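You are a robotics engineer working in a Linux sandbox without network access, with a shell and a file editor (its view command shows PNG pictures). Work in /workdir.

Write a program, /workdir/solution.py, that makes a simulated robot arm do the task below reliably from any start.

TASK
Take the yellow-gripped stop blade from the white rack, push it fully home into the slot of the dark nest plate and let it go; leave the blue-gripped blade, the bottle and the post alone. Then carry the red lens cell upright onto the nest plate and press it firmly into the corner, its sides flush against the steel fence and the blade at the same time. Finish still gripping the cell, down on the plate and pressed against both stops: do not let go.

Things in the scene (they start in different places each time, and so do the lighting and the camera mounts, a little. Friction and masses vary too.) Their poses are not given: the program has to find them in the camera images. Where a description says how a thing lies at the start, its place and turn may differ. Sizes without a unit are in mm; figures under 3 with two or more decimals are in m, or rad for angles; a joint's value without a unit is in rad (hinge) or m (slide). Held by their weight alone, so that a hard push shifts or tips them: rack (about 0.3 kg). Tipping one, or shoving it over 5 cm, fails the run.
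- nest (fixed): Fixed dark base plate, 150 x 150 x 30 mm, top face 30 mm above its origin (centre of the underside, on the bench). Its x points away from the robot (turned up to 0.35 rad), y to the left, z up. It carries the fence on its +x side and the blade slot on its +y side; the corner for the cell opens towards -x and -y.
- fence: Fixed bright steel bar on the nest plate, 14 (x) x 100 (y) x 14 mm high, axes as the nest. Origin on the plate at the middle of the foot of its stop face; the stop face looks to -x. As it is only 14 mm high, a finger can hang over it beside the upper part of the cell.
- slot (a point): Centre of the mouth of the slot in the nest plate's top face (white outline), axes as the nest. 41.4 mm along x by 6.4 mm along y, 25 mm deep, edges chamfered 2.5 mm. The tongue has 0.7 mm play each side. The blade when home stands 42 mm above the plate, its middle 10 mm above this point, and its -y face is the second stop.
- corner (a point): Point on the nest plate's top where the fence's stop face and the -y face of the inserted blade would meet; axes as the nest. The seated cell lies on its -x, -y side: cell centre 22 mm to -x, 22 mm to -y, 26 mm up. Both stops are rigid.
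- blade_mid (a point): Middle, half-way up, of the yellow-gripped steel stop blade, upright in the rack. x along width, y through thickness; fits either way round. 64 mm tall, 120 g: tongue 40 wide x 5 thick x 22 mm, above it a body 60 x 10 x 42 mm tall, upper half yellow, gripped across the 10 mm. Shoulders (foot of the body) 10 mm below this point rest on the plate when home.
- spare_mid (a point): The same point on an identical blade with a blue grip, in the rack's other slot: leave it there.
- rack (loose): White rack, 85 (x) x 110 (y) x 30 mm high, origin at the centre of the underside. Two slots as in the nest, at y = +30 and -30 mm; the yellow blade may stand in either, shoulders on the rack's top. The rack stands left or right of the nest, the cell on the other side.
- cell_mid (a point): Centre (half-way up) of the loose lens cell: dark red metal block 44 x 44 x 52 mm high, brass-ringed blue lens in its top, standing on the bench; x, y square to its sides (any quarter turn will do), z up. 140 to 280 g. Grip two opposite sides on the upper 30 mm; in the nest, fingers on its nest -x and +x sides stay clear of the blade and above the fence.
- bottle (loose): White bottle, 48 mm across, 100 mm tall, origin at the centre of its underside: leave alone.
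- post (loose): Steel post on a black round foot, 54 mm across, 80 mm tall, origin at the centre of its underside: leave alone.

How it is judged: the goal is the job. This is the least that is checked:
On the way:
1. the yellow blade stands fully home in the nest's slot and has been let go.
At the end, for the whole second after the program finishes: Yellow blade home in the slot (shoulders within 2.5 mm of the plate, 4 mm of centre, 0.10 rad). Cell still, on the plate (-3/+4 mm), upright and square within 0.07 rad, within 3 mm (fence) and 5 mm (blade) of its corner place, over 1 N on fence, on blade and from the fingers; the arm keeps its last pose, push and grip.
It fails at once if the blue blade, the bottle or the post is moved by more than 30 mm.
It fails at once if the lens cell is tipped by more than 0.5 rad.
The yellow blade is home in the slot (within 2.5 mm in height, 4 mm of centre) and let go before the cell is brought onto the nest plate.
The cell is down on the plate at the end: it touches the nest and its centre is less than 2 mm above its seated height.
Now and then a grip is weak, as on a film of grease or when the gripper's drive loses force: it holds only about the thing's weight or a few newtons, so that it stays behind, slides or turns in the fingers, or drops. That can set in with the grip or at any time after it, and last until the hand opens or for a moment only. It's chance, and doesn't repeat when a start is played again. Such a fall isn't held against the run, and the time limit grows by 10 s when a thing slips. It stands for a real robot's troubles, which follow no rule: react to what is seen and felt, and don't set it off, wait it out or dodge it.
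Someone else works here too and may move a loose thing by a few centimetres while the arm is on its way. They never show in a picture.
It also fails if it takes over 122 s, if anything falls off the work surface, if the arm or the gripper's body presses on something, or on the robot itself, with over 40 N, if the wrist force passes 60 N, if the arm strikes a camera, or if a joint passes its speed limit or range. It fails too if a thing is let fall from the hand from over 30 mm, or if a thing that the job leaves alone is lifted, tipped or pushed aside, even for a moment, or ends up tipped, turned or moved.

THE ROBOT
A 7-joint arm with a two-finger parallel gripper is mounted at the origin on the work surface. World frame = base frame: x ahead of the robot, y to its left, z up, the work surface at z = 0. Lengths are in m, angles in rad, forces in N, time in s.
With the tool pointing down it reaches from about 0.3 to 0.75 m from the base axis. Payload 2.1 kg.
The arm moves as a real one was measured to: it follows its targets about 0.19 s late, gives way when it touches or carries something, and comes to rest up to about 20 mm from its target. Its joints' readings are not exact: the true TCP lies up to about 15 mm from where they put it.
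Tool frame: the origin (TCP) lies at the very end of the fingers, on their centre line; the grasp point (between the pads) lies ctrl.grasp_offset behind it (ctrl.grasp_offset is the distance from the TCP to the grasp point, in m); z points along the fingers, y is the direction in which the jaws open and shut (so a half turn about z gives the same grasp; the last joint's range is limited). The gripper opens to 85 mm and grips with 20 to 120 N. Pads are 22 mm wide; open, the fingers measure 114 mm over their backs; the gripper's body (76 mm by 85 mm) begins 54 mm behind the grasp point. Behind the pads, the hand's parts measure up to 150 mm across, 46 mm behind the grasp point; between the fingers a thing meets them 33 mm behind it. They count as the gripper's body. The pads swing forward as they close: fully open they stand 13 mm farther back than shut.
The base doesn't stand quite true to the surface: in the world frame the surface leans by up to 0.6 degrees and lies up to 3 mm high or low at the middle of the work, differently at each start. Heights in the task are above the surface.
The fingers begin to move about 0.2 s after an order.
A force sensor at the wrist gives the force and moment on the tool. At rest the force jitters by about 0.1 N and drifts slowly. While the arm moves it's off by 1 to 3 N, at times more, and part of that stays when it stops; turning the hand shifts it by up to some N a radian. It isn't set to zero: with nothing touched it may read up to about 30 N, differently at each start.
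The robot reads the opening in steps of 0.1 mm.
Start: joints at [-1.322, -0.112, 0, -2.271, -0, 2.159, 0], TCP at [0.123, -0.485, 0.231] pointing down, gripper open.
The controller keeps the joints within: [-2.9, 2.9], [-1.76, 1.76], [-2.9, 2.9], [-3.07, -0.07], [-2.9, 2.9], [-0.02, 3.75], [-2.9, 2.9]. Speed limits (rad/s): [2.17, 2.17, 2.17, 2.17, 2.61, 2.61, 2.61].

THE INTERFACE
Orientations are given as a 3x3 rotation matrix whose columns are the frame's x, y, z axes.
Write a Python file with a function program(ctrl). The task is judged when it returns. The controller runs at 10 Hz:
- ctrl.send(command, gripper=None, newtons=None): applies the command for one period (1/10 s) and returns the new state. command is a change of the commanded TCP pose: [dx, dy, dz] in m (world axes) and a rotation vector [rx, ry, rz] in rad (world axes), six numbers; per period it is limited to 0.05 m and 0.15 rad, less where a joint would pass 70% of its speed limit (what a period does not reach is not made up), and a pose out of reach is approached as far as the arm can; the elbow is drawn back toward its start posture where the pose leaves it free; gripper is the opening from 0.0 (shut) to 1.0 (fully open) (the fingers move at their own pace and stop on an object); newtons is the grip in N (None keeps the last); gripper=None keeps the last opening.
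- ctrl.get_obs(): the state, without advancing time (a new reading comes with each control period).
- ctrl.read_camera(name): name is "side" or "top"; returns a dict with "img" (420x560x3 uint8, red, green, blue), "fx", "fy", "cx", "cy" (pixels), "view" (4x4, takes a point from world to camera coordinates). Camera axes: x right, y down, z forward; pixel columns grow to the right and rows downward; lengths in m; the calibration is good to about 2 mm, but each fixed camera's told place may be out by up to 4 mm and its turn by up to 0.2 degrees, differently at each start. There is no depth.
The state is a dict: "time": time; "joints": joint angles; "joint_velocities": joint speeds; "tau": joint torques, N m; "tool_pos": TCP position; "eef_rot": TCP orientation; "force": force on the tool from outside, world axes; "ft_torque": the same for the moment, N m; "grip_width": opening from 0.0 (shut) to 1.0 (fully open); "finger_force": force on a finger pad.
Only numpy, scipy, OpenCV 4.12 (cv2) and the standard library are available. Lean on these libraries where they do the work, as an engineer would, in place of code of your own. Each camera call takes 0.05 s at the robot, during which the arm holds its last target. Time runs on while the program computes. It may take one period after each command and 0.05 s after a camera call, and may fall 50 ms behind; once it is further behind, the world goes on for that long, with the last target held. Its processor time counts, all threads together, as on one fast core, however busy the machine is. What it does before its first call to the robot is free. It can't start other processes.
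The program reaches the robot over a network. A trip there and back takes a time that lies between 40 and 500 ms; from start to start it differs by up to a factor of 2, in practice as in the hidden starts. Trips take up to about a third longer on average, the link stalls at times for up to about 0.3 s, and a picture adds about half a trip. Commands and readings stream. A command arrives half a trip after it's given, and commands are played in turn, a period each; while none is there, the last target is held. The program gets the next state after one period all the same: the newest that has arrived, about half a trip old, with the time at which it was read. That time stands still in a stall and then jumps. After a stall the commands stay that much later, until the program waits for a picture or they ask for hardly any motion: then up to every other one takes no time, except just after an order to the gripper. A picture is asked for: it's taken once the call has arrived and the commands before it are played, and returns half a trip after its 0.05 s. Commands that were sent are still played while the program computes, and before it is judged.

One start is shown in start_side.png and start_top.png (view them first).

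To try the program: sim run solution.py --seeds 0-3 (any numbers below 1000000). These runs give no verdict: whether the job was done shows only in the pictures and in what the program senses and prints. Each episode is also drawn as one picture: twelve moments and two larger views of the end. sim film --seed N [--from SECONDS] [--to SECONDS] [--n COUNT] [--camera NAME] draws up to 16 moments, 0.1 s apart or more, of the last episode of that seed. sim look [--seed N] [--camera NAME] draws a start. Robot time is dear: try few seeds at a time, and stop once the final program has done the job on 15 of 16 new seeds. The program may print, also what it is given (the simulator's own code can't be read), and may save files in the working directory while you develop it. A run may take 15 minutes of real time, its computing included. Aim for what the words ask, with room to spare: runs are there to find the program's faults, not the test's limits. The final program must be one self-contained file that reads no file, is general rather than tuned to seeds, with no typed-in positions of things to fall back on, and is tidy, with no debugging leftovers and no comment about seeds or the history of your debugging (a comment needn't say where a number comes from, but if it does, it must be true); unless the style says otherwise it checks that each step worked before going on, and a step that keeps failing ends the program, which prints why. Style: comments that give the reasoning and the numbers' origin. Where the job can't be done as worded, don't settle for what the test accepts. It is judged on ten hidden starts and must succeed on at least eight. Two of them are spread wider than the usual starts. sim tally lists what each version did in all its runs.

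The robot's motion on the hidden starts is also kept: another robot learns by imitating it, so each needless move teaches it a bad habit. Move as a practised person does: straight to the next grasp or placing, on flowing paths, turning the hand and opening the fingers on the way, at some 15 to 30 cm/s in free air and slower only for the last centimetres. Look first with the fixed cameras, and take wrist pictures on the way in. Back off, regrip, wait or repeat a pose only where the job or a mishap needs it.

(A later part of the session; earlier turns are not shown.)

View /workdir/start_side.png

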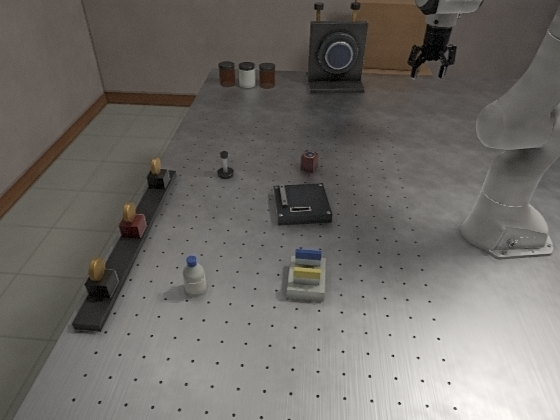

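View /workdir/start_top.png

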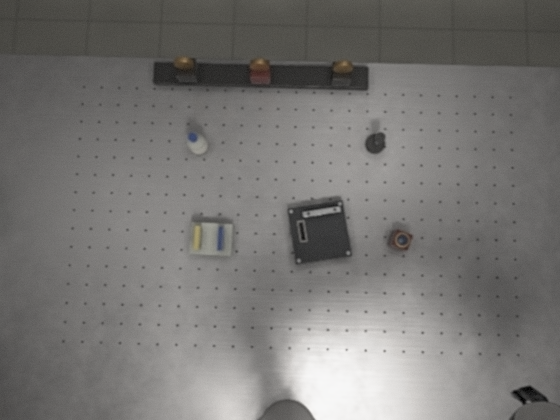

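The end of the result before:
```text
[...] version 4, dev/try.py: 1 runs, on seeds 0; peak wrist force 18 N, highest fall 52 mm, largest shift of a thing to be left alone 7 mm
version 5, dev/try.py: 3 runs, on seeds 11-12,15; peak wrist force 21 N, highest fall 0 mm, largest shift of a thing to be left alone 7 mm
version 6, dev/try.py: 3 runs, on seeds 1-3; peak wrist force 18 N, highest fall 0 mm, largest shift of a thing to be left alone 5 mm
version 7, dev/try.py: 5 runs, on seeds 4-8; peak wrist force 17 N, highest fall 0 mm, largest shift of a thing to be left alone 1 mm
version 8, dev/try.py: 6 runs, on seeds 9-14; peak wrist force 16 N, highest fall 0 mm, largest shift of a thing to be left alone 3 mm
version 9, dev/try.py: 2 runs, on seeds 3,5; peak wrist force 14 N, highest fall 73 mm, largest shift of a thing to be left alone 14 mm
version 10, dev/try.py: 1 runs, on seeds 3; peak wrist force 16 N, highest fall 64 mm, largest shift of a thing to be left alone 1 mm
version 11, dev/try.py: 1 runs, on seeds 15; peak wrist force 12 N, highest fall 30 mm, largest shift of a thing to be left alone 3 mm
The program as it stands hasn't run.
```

```bash
cd /workdir && cat -n solution.py | sed -n 895,955p; cat -n solution.py | sed -n '1195,$p'
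```

View /workdir/pics/film_40_15.png

```bash
cd /workdir && cat dev/pv.py; ls data pics | head -120; sim --help
```

```text
   895	            raise Mishap("a finger came down on something")
   896	
   897	    def close_on(self, thing, size):
   898	        arm = self.arm
   899	        arm.servo[:] = 0
   900	        arm.fingers(0, GRIP)
   901	        if not arm.wait(16, lambda: arm.obs["finger_force"] > 0.8 * GRIP and abs(arm.width - size) < 0.003):
   902	            raise Mishap("the fingers did not get a firm hold", in_place=abs(arm.width - size) < 0.003)
   903	        self.belief.gripped(arm.joints, thing)
   904	        self.holding, self.squeezed = size, False
   905	
   906	    def lost(self):
   907	        """Whether the fingers have closed past the held thing. A fading grip is tightened."""
   908	        if self.holding is None:
   909	            return False
   910	        if self.arm.obs["finger_force"] < 0.8 * GRIP and not self.squeezed:
   911	            self.arm.fingers(0, 120)
   912	            self.squeezed = True
   913	        return self.arm.width < self.holding - 0.004
   914	
   915	    def check_hold(self):
   916	        if self.lost():
   917	            self.holding = None
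   918	            # The fingertips leave a thing that stays behind within 30 mm.
   919	            way = between(self.belief.hand(self.belief.grasp[0]), self.arm.pose)[:3]
   920	            raise Mishap("it slid out of the fingers", in_place=norm(way) < 0.06)
   921	
   922	    def let_go(self, width):
   923	        arm = self.arm
   924	        self.holding, arm.servo[:], arm.load = None, 0, 0
   925	        arm.fingers(width)
   926	        if arm.push.any() or norm(arm.force) > 4:  # Or the hand would spring as the thing comes free.
   927	            arm.relax()
   928	        arm.step()
   929	        freed = min(arm.width + 0.004, width - 0.002)
   930	        if not arm.wait(20, lambda: arm.width > freed):
   931	            raise Failure("the fingers do not open")
   932	
   933	    def back_off(self, height):
   934	        """Rise straight up; not guarded, as the force that stopped the hand is still on it."""
   935	        self.arm.servo[:] = 1
   936	        self.arm.travel([(raised(self.arm.target, height), NEAR)])
   937	
   938	    def survey(self):
   939	        """Swing to the right, where the arm hides nothing from either camera, and look."""
   940	        x, y = self.arm.target[:2, 3]
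   941	        bearing = max(np.arctan2(y, x) - 0.75, -1.35)
   942	        aside = flat(0, 0, bearing) @ flat(0.42, 0, -bearing) @ DOWN
   943	        self.arm.servo[:] = 1
   944	        self.arm.travel([(at_height(self.arm.target, max(0.1, self.arm.target[2, 3])), NEAR)] + self.cross(aside, 0.17))
   945	        views = self.look("top", "side")
   946	        self.arm.tare()
   947	        return views
   948	
   949	    # ------------------------------------------------------------------------ the blade
   950	
   951	    def place_blade(self):
   952	        if self.blade_is_home:
   953	            return
   954	        if not self.holding:
   955	            self.take_blade() if self.fallen is None else self.take_fallen_blade()
  1195	    def take_cell(self):
  1196	        arm, grip = self.arm, self.best_cell_grip()
  1197	        arm.fingers(max(0.07, arm.width))
  1198	        z = max(self.top_on_way(grip, 0.045), PLATE + BLADE_TOP, self.cell[2, 3] + 0.054) + 0.03
  1199	        # It may have been moved meanwhile, so stop 32 mm over it for a look.
  1200	        self.move(self.cross(grip, z) + [(raised(grip, 0.06), NEAR)])
  1201	        seen = self.sight_cell(self.look("side")[0])
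  1202	        if seen is None:
  1203	            raise Mishap("the cell is not where it was")
  1204	        if norm(between(self.cell, seen)[:3]) > 0.004:  # Else the first, clear view is better.
  1205	            self.cell = seen
  1206	            grip = self.cell_grip(yaw_of(grip))
  1207	        self.reach(grip, 0.05)
  1208	        self.close_on(raised(grip, -CELL_GRIP) @ DOWN, CELL)
  1209	        arm.load = 2.0  # the middle of its range
  1210	
  1211	    def on_plate(self, x, y, z=0.0):
  1212	        """Pose of the cell on the nest, turned the nearer way that has the fingers on -x and +x."""
  1213	        return self.nest @ flat(x, y, np.copysign(np.pi / 2, yaw_of(inv(self.nest) @ self.arm.target)), z)
  1214	
  1215	    def cell_goal(self, x, y, z):
  1216	        """Hand pose that has the cell at this offset from its seat."""
  1217	        return self.on_plate(SEAT[0] + x, SEAT[1] + y, z) @ inv(self.belief.in_hand())
  1218	
  1219	    def cell_offset(self):
  1220	        return self.held(self.nest) - (*SEAT, 0)
  1221	
  1222	    def carry_cell(self):
  1223	        """Bring the cell down on the plate, 6 mm short of both stops."""
  1224	        arm, y = self.arm, -0.006 - self.caution
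  1225	
  1226	        def stop():
  1227	            if self.cell_offset()[2] > 0.004 or norm(self.cell_offset()[:2]) > 0.04:
  1228	                arm.follow_zero()
  1229	            return norm(arm.force) > 7 or self.lost()
  1230	
  1231	        # As low as is safe, so that a fall is short: over the blade only when coming from its side.
  1232	        above = self.cell_goal(-0.012, y - 0.012, 0)
  1233	        top = max(self.top_on_way(above, 0.03), PLATE + BLADE_TOP if self.cell_offset()[1] > 0.005 else 0)
  1234	        legs = [(self.cell_goal(-0.007, y - 0.002, 0.01), NEAR), (self.cell_goal(-0.006, y, -0.003), SLOW)]
  1235	        arm.servo[:] = 1
  1236	        arrived = arm.travel(self.cross(above, top + 0.025 + CELL_GRIP) + legs, stop)
  1237	        arm.servo[:], arm.load = 0, 0
  1238	        if arrived:
  1239	            arm.wait(8, lambda: stop() or arm.force[2] > 1.5)
  1240	        self.check_hold()
  1241	        offset = self.cell_offset()
  1242	        if offset[2] > 0.03 or norm(offset[:2]) > 0.03 + self.caution:
  1243	            arm.relax()
  1244	            raise Mishap("the cell met something on the way")
  1245	        if offset[2] > 0.004:  # Down early: it hangs low in the fingers, a poor hold to press with.
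  1246	            print(f"{arm.obs['time']:.1f} s: the cell slid in the fingers, taking a new hold")
  1247	            self.regrip_cell(offset[:2] + SEAT)
  1248	
  1249	    def press_cell(self):
  1250	        """Slide into the corner and press; return whether force and place are both right.
  1251	
  1252	        Friction on one stop can hold the cell off the other. So it first goes along the fence
  1253	        with little force on that until it meets the blade, and only then is pressed on both.
  1254	        """
  1255	        arm, axes = self.arm, self.nest[:3, :3]
  1256	        light, first, firm = (0, 0, -2.0), (3, 10, -2), (10, 10, -4)
  1257	        arm.servo[:], arm.push = 0, np.array(light)
  1258	        arm.travel([(self.cell_goal(0.001, 0.002, -0.001), 0.03)])
  1259	        pushes = [*np.linspace(light, first, 5)[1:], first, *np.linspace(first, firm, 5), *[firm] * 30]
  1260	        extra, steady = np.zeros(3), 0
  1261	        for i, push in enumerate(pushes):
  1262	            felt = -axes.T @ arm.force
  1263	            short = np.clip(felt, (9, 9, -10), (13, 13, -4)) - felt
  1264	            if i > 15:  # By now the readings show the full push: make up what friction took.
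  1265	                extra = np.clip(extra + 0.15 * short, -6, 6)
  1266	            arm.push = axes @ (push + extra)
  1267	            arm.step()
  1268	            self.check_hold()
  1269	            x, y, z = self.cell_offset()
  1270	            if y > 0.006 or z < -0.004:  # The fingers slide on the cell; at 11 mm they meet the blade.
  1271	                return False
  1272	            steady = steady + 1 if abs(short).max() < 1.5 and arm.speed < 0.003 else 0
  1273	            if steady >= 5:  # Seated cells read within 2 mm of nominal; a tilted one stands higher.
  1274	                return abs(x) < 0.0035 and y > -0.003 and z < 0.002
  1275	        return False
  1276	
  1277	    def regrip_cell(self, xy):
  1278	        """Let the cell settle flat on the plate at xy, and take a proper hold of it."""
  1279	        arm, cell = self.arm, self.on_plate(*xy)
  1280	        arm.relax()
  1281	        self.let_go(CELL + 0.014)
  1282	        arm.servo[:] = 1
  1283	        arm.travel([(raised(cell, CELL_GRIP) @ DOWN, SLOW)])
  1284	        arm.wait(8, lambda: arm.speed < 0.005)
  1285	        arm.tare()
  1286	        self.close_on(cell, CELL)
  1287	
  1288	    def recover_cell(self, in_place):
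  1289	        if self.holding:  # It may sit off-centre in the fingers and have come down on the blade.
  1290	            self.caution += 0.012
  1291	            self.back_off(0.02)
  1292	            return
  1293	        self.let_go(0.07)
  1294	        if in_place:
  1295	            return
  1296	        views = self.survey()
  1297	        self.cell = find_cell(views, self.nest)
  1298	        if self.cell is None or not shows_lens(views[0], self.cell):
  1299	            raise Failure("the cell fell and does not stand upright")
  1300	
  1301	
  1302	def program(ctrl):
  1303	    try:
  1304	        Job(ctrl).run()
  1305	    except (Failure, Mishap) as why:
  1306	        print("Stopped:", why)
  1307	    else:
  1308	        print("Done: the blade is home and the cell is held pressed into the corner.")
```

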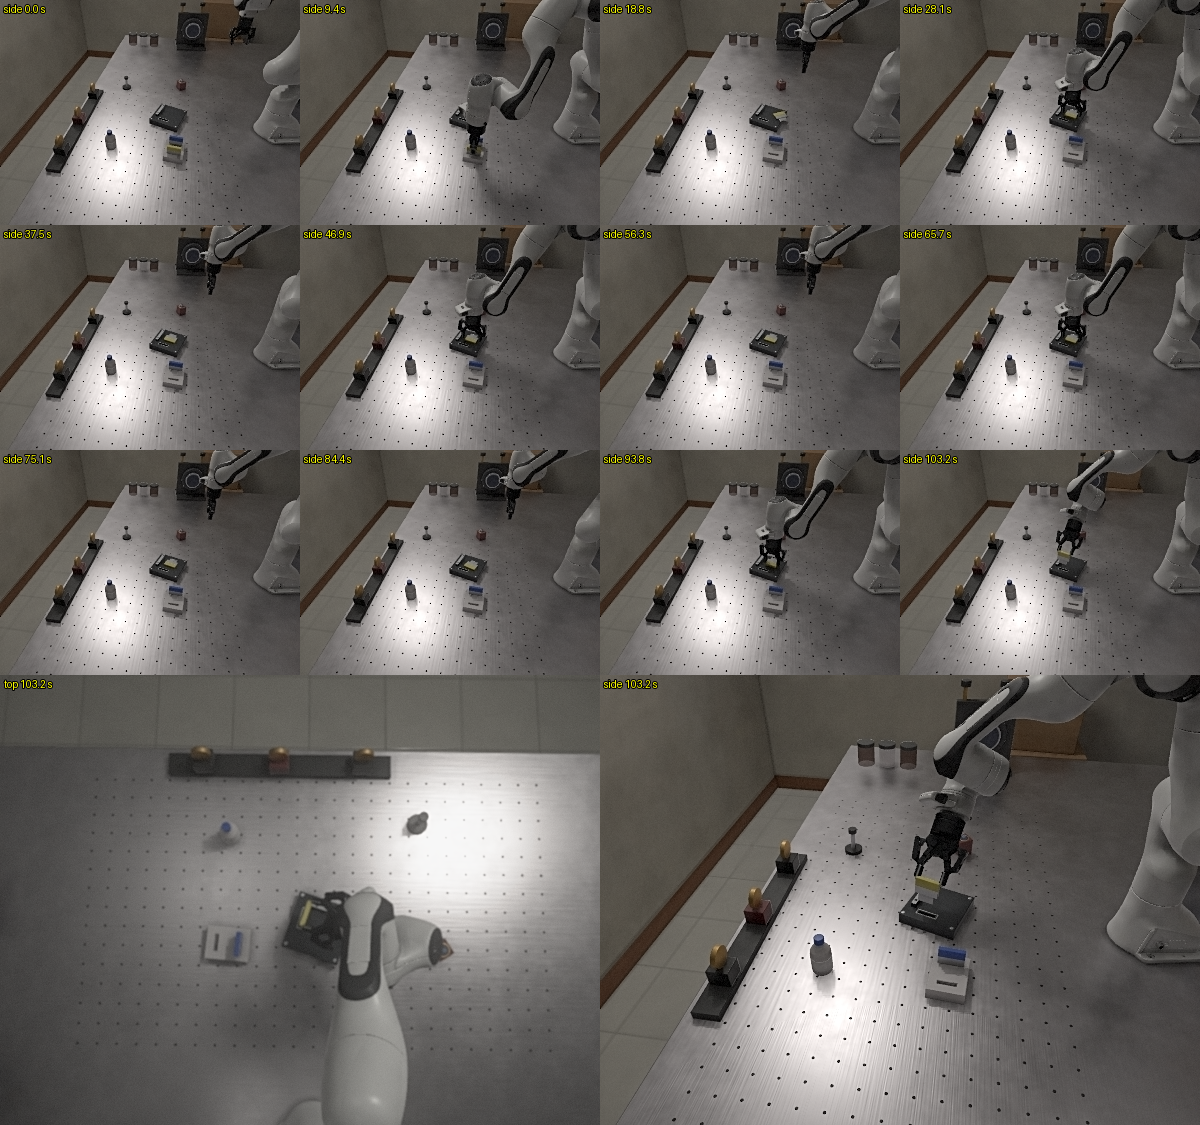

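```text
import sys;sys.path.insert(0,'.')
from u import *
import solution as S,io,contextlib
def load(key):
    L=pickle.load(open(glob.glob(('data/inj_%s*.pkl'%key[1:]) if key[0]=='i' else 'data/run_%s*.pkl'%key)[0],'rb'))
    V=[S.View(n,r) for n,r,_,_ in L['pics'][:2]];B=S.Belief(S.calibrate(V));return L,V,B
if __name__=='__main__':
  ims=[]
  for key in sys.argv[1:]:
    L,V,B=load(key)
    for n,r,o,k in L['pics'][2:]:
        if n=='top':continue
        v=S.View(n,r);v.pose=V[1].pose;st=L['steps'][min(k,len(L['steps'])-1)];B.x=st['x'];T=B.hand(o['joints']);s=6
        ctr=v.project(T[:3,3]+[0,0,.0]);im=crop((v.img*min(2,120/v.grey.mean())).clip(0,255).astype(np.uint8),ctr,66,76,s)
        for _,p in S.draw_hand(v,T,o['grip_width']*.085,True): cv2.polylines(im,[cv2.convexHull(np.int32((v.project(p)-ctr)*s+[33*s,38*s]))],True,(0,255,0))
        cv2.putText(im,'%s %.1f'%(key,o['time']),(5,15),0,.5,(0,0,255));ims.append(im)
  cv2.imwrite('pics/z.png',grid(ims,min(5,len(ims))))
data:
BL.pkl
EP.pkl
S.pkl
cap_018f1b2b.pkl
cap_0a9790bb.pkl
cap_11b8fe4e.pkl
cap_1ee43b76.pkl
cap_3e14e632.pkl
cap_414d1618.pkl
cap_4559bf64.pkl
cap_57fd8613.pkl
cap_6b676cb5.pkl
cap_751edb10.pkl
cap_7be7464e.pkl
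cap_84ad6d4a.pkl
cap_9baaa51f.pkl
cap_a223b246.pkl
cap_cda69bc4.pkl
cap_ef5b3bd2.pkl
e1_14670c23.pkl
e1_cba10515.pkl
inj_0a9790bb.pkl
inj_0c1d3898.pkl
inj_3e14e632.pkl
old
run_0a9790bb.pkl
run_0c1d3898.pkl
run_11b8fe4e.pkl
run_14670c23.pkl
run_1ee43b76.pkl
run_3e14e632.pkl
run_414d1618.pkl
run_4559bf64.pkl
run_57fd8613.pkl
run_751edb10.pkl
run_7be7464e.pkl
run_82c8105c.pkl
run_9baaa51f.pkl
run_a223b246.pkl
run_cba10515.pkl
run_ef5b3bd2.pkl

pics:
film_18_0.png
film_18_1.png
film_19_0.png
film_21_11.png
film_21_12.png
film_22_15.png
film_25_1.png
film_25_2.png
film_25_3.png
film_30_4.png
film_30_5.png
film_30_6.png
film_30_7.png
film_30_8.png
film_36_10.png
film_36_11.png
film_36_12.png
film_36_13.png
film_36_14.png
film_36_9.png
film_37_5.png
film_38_3.png
film_39_3.png
film_40_15.png
look_1.png
look_2.png
m_side.png
m_top.png
p.png
part_0_3.png
z.png
z2.png
usage: sim [-h] {run,look,film,tally} ...

positional arguments:
  {run,look,film,tally}

options:
  -h, --help            show this help message and exit
```

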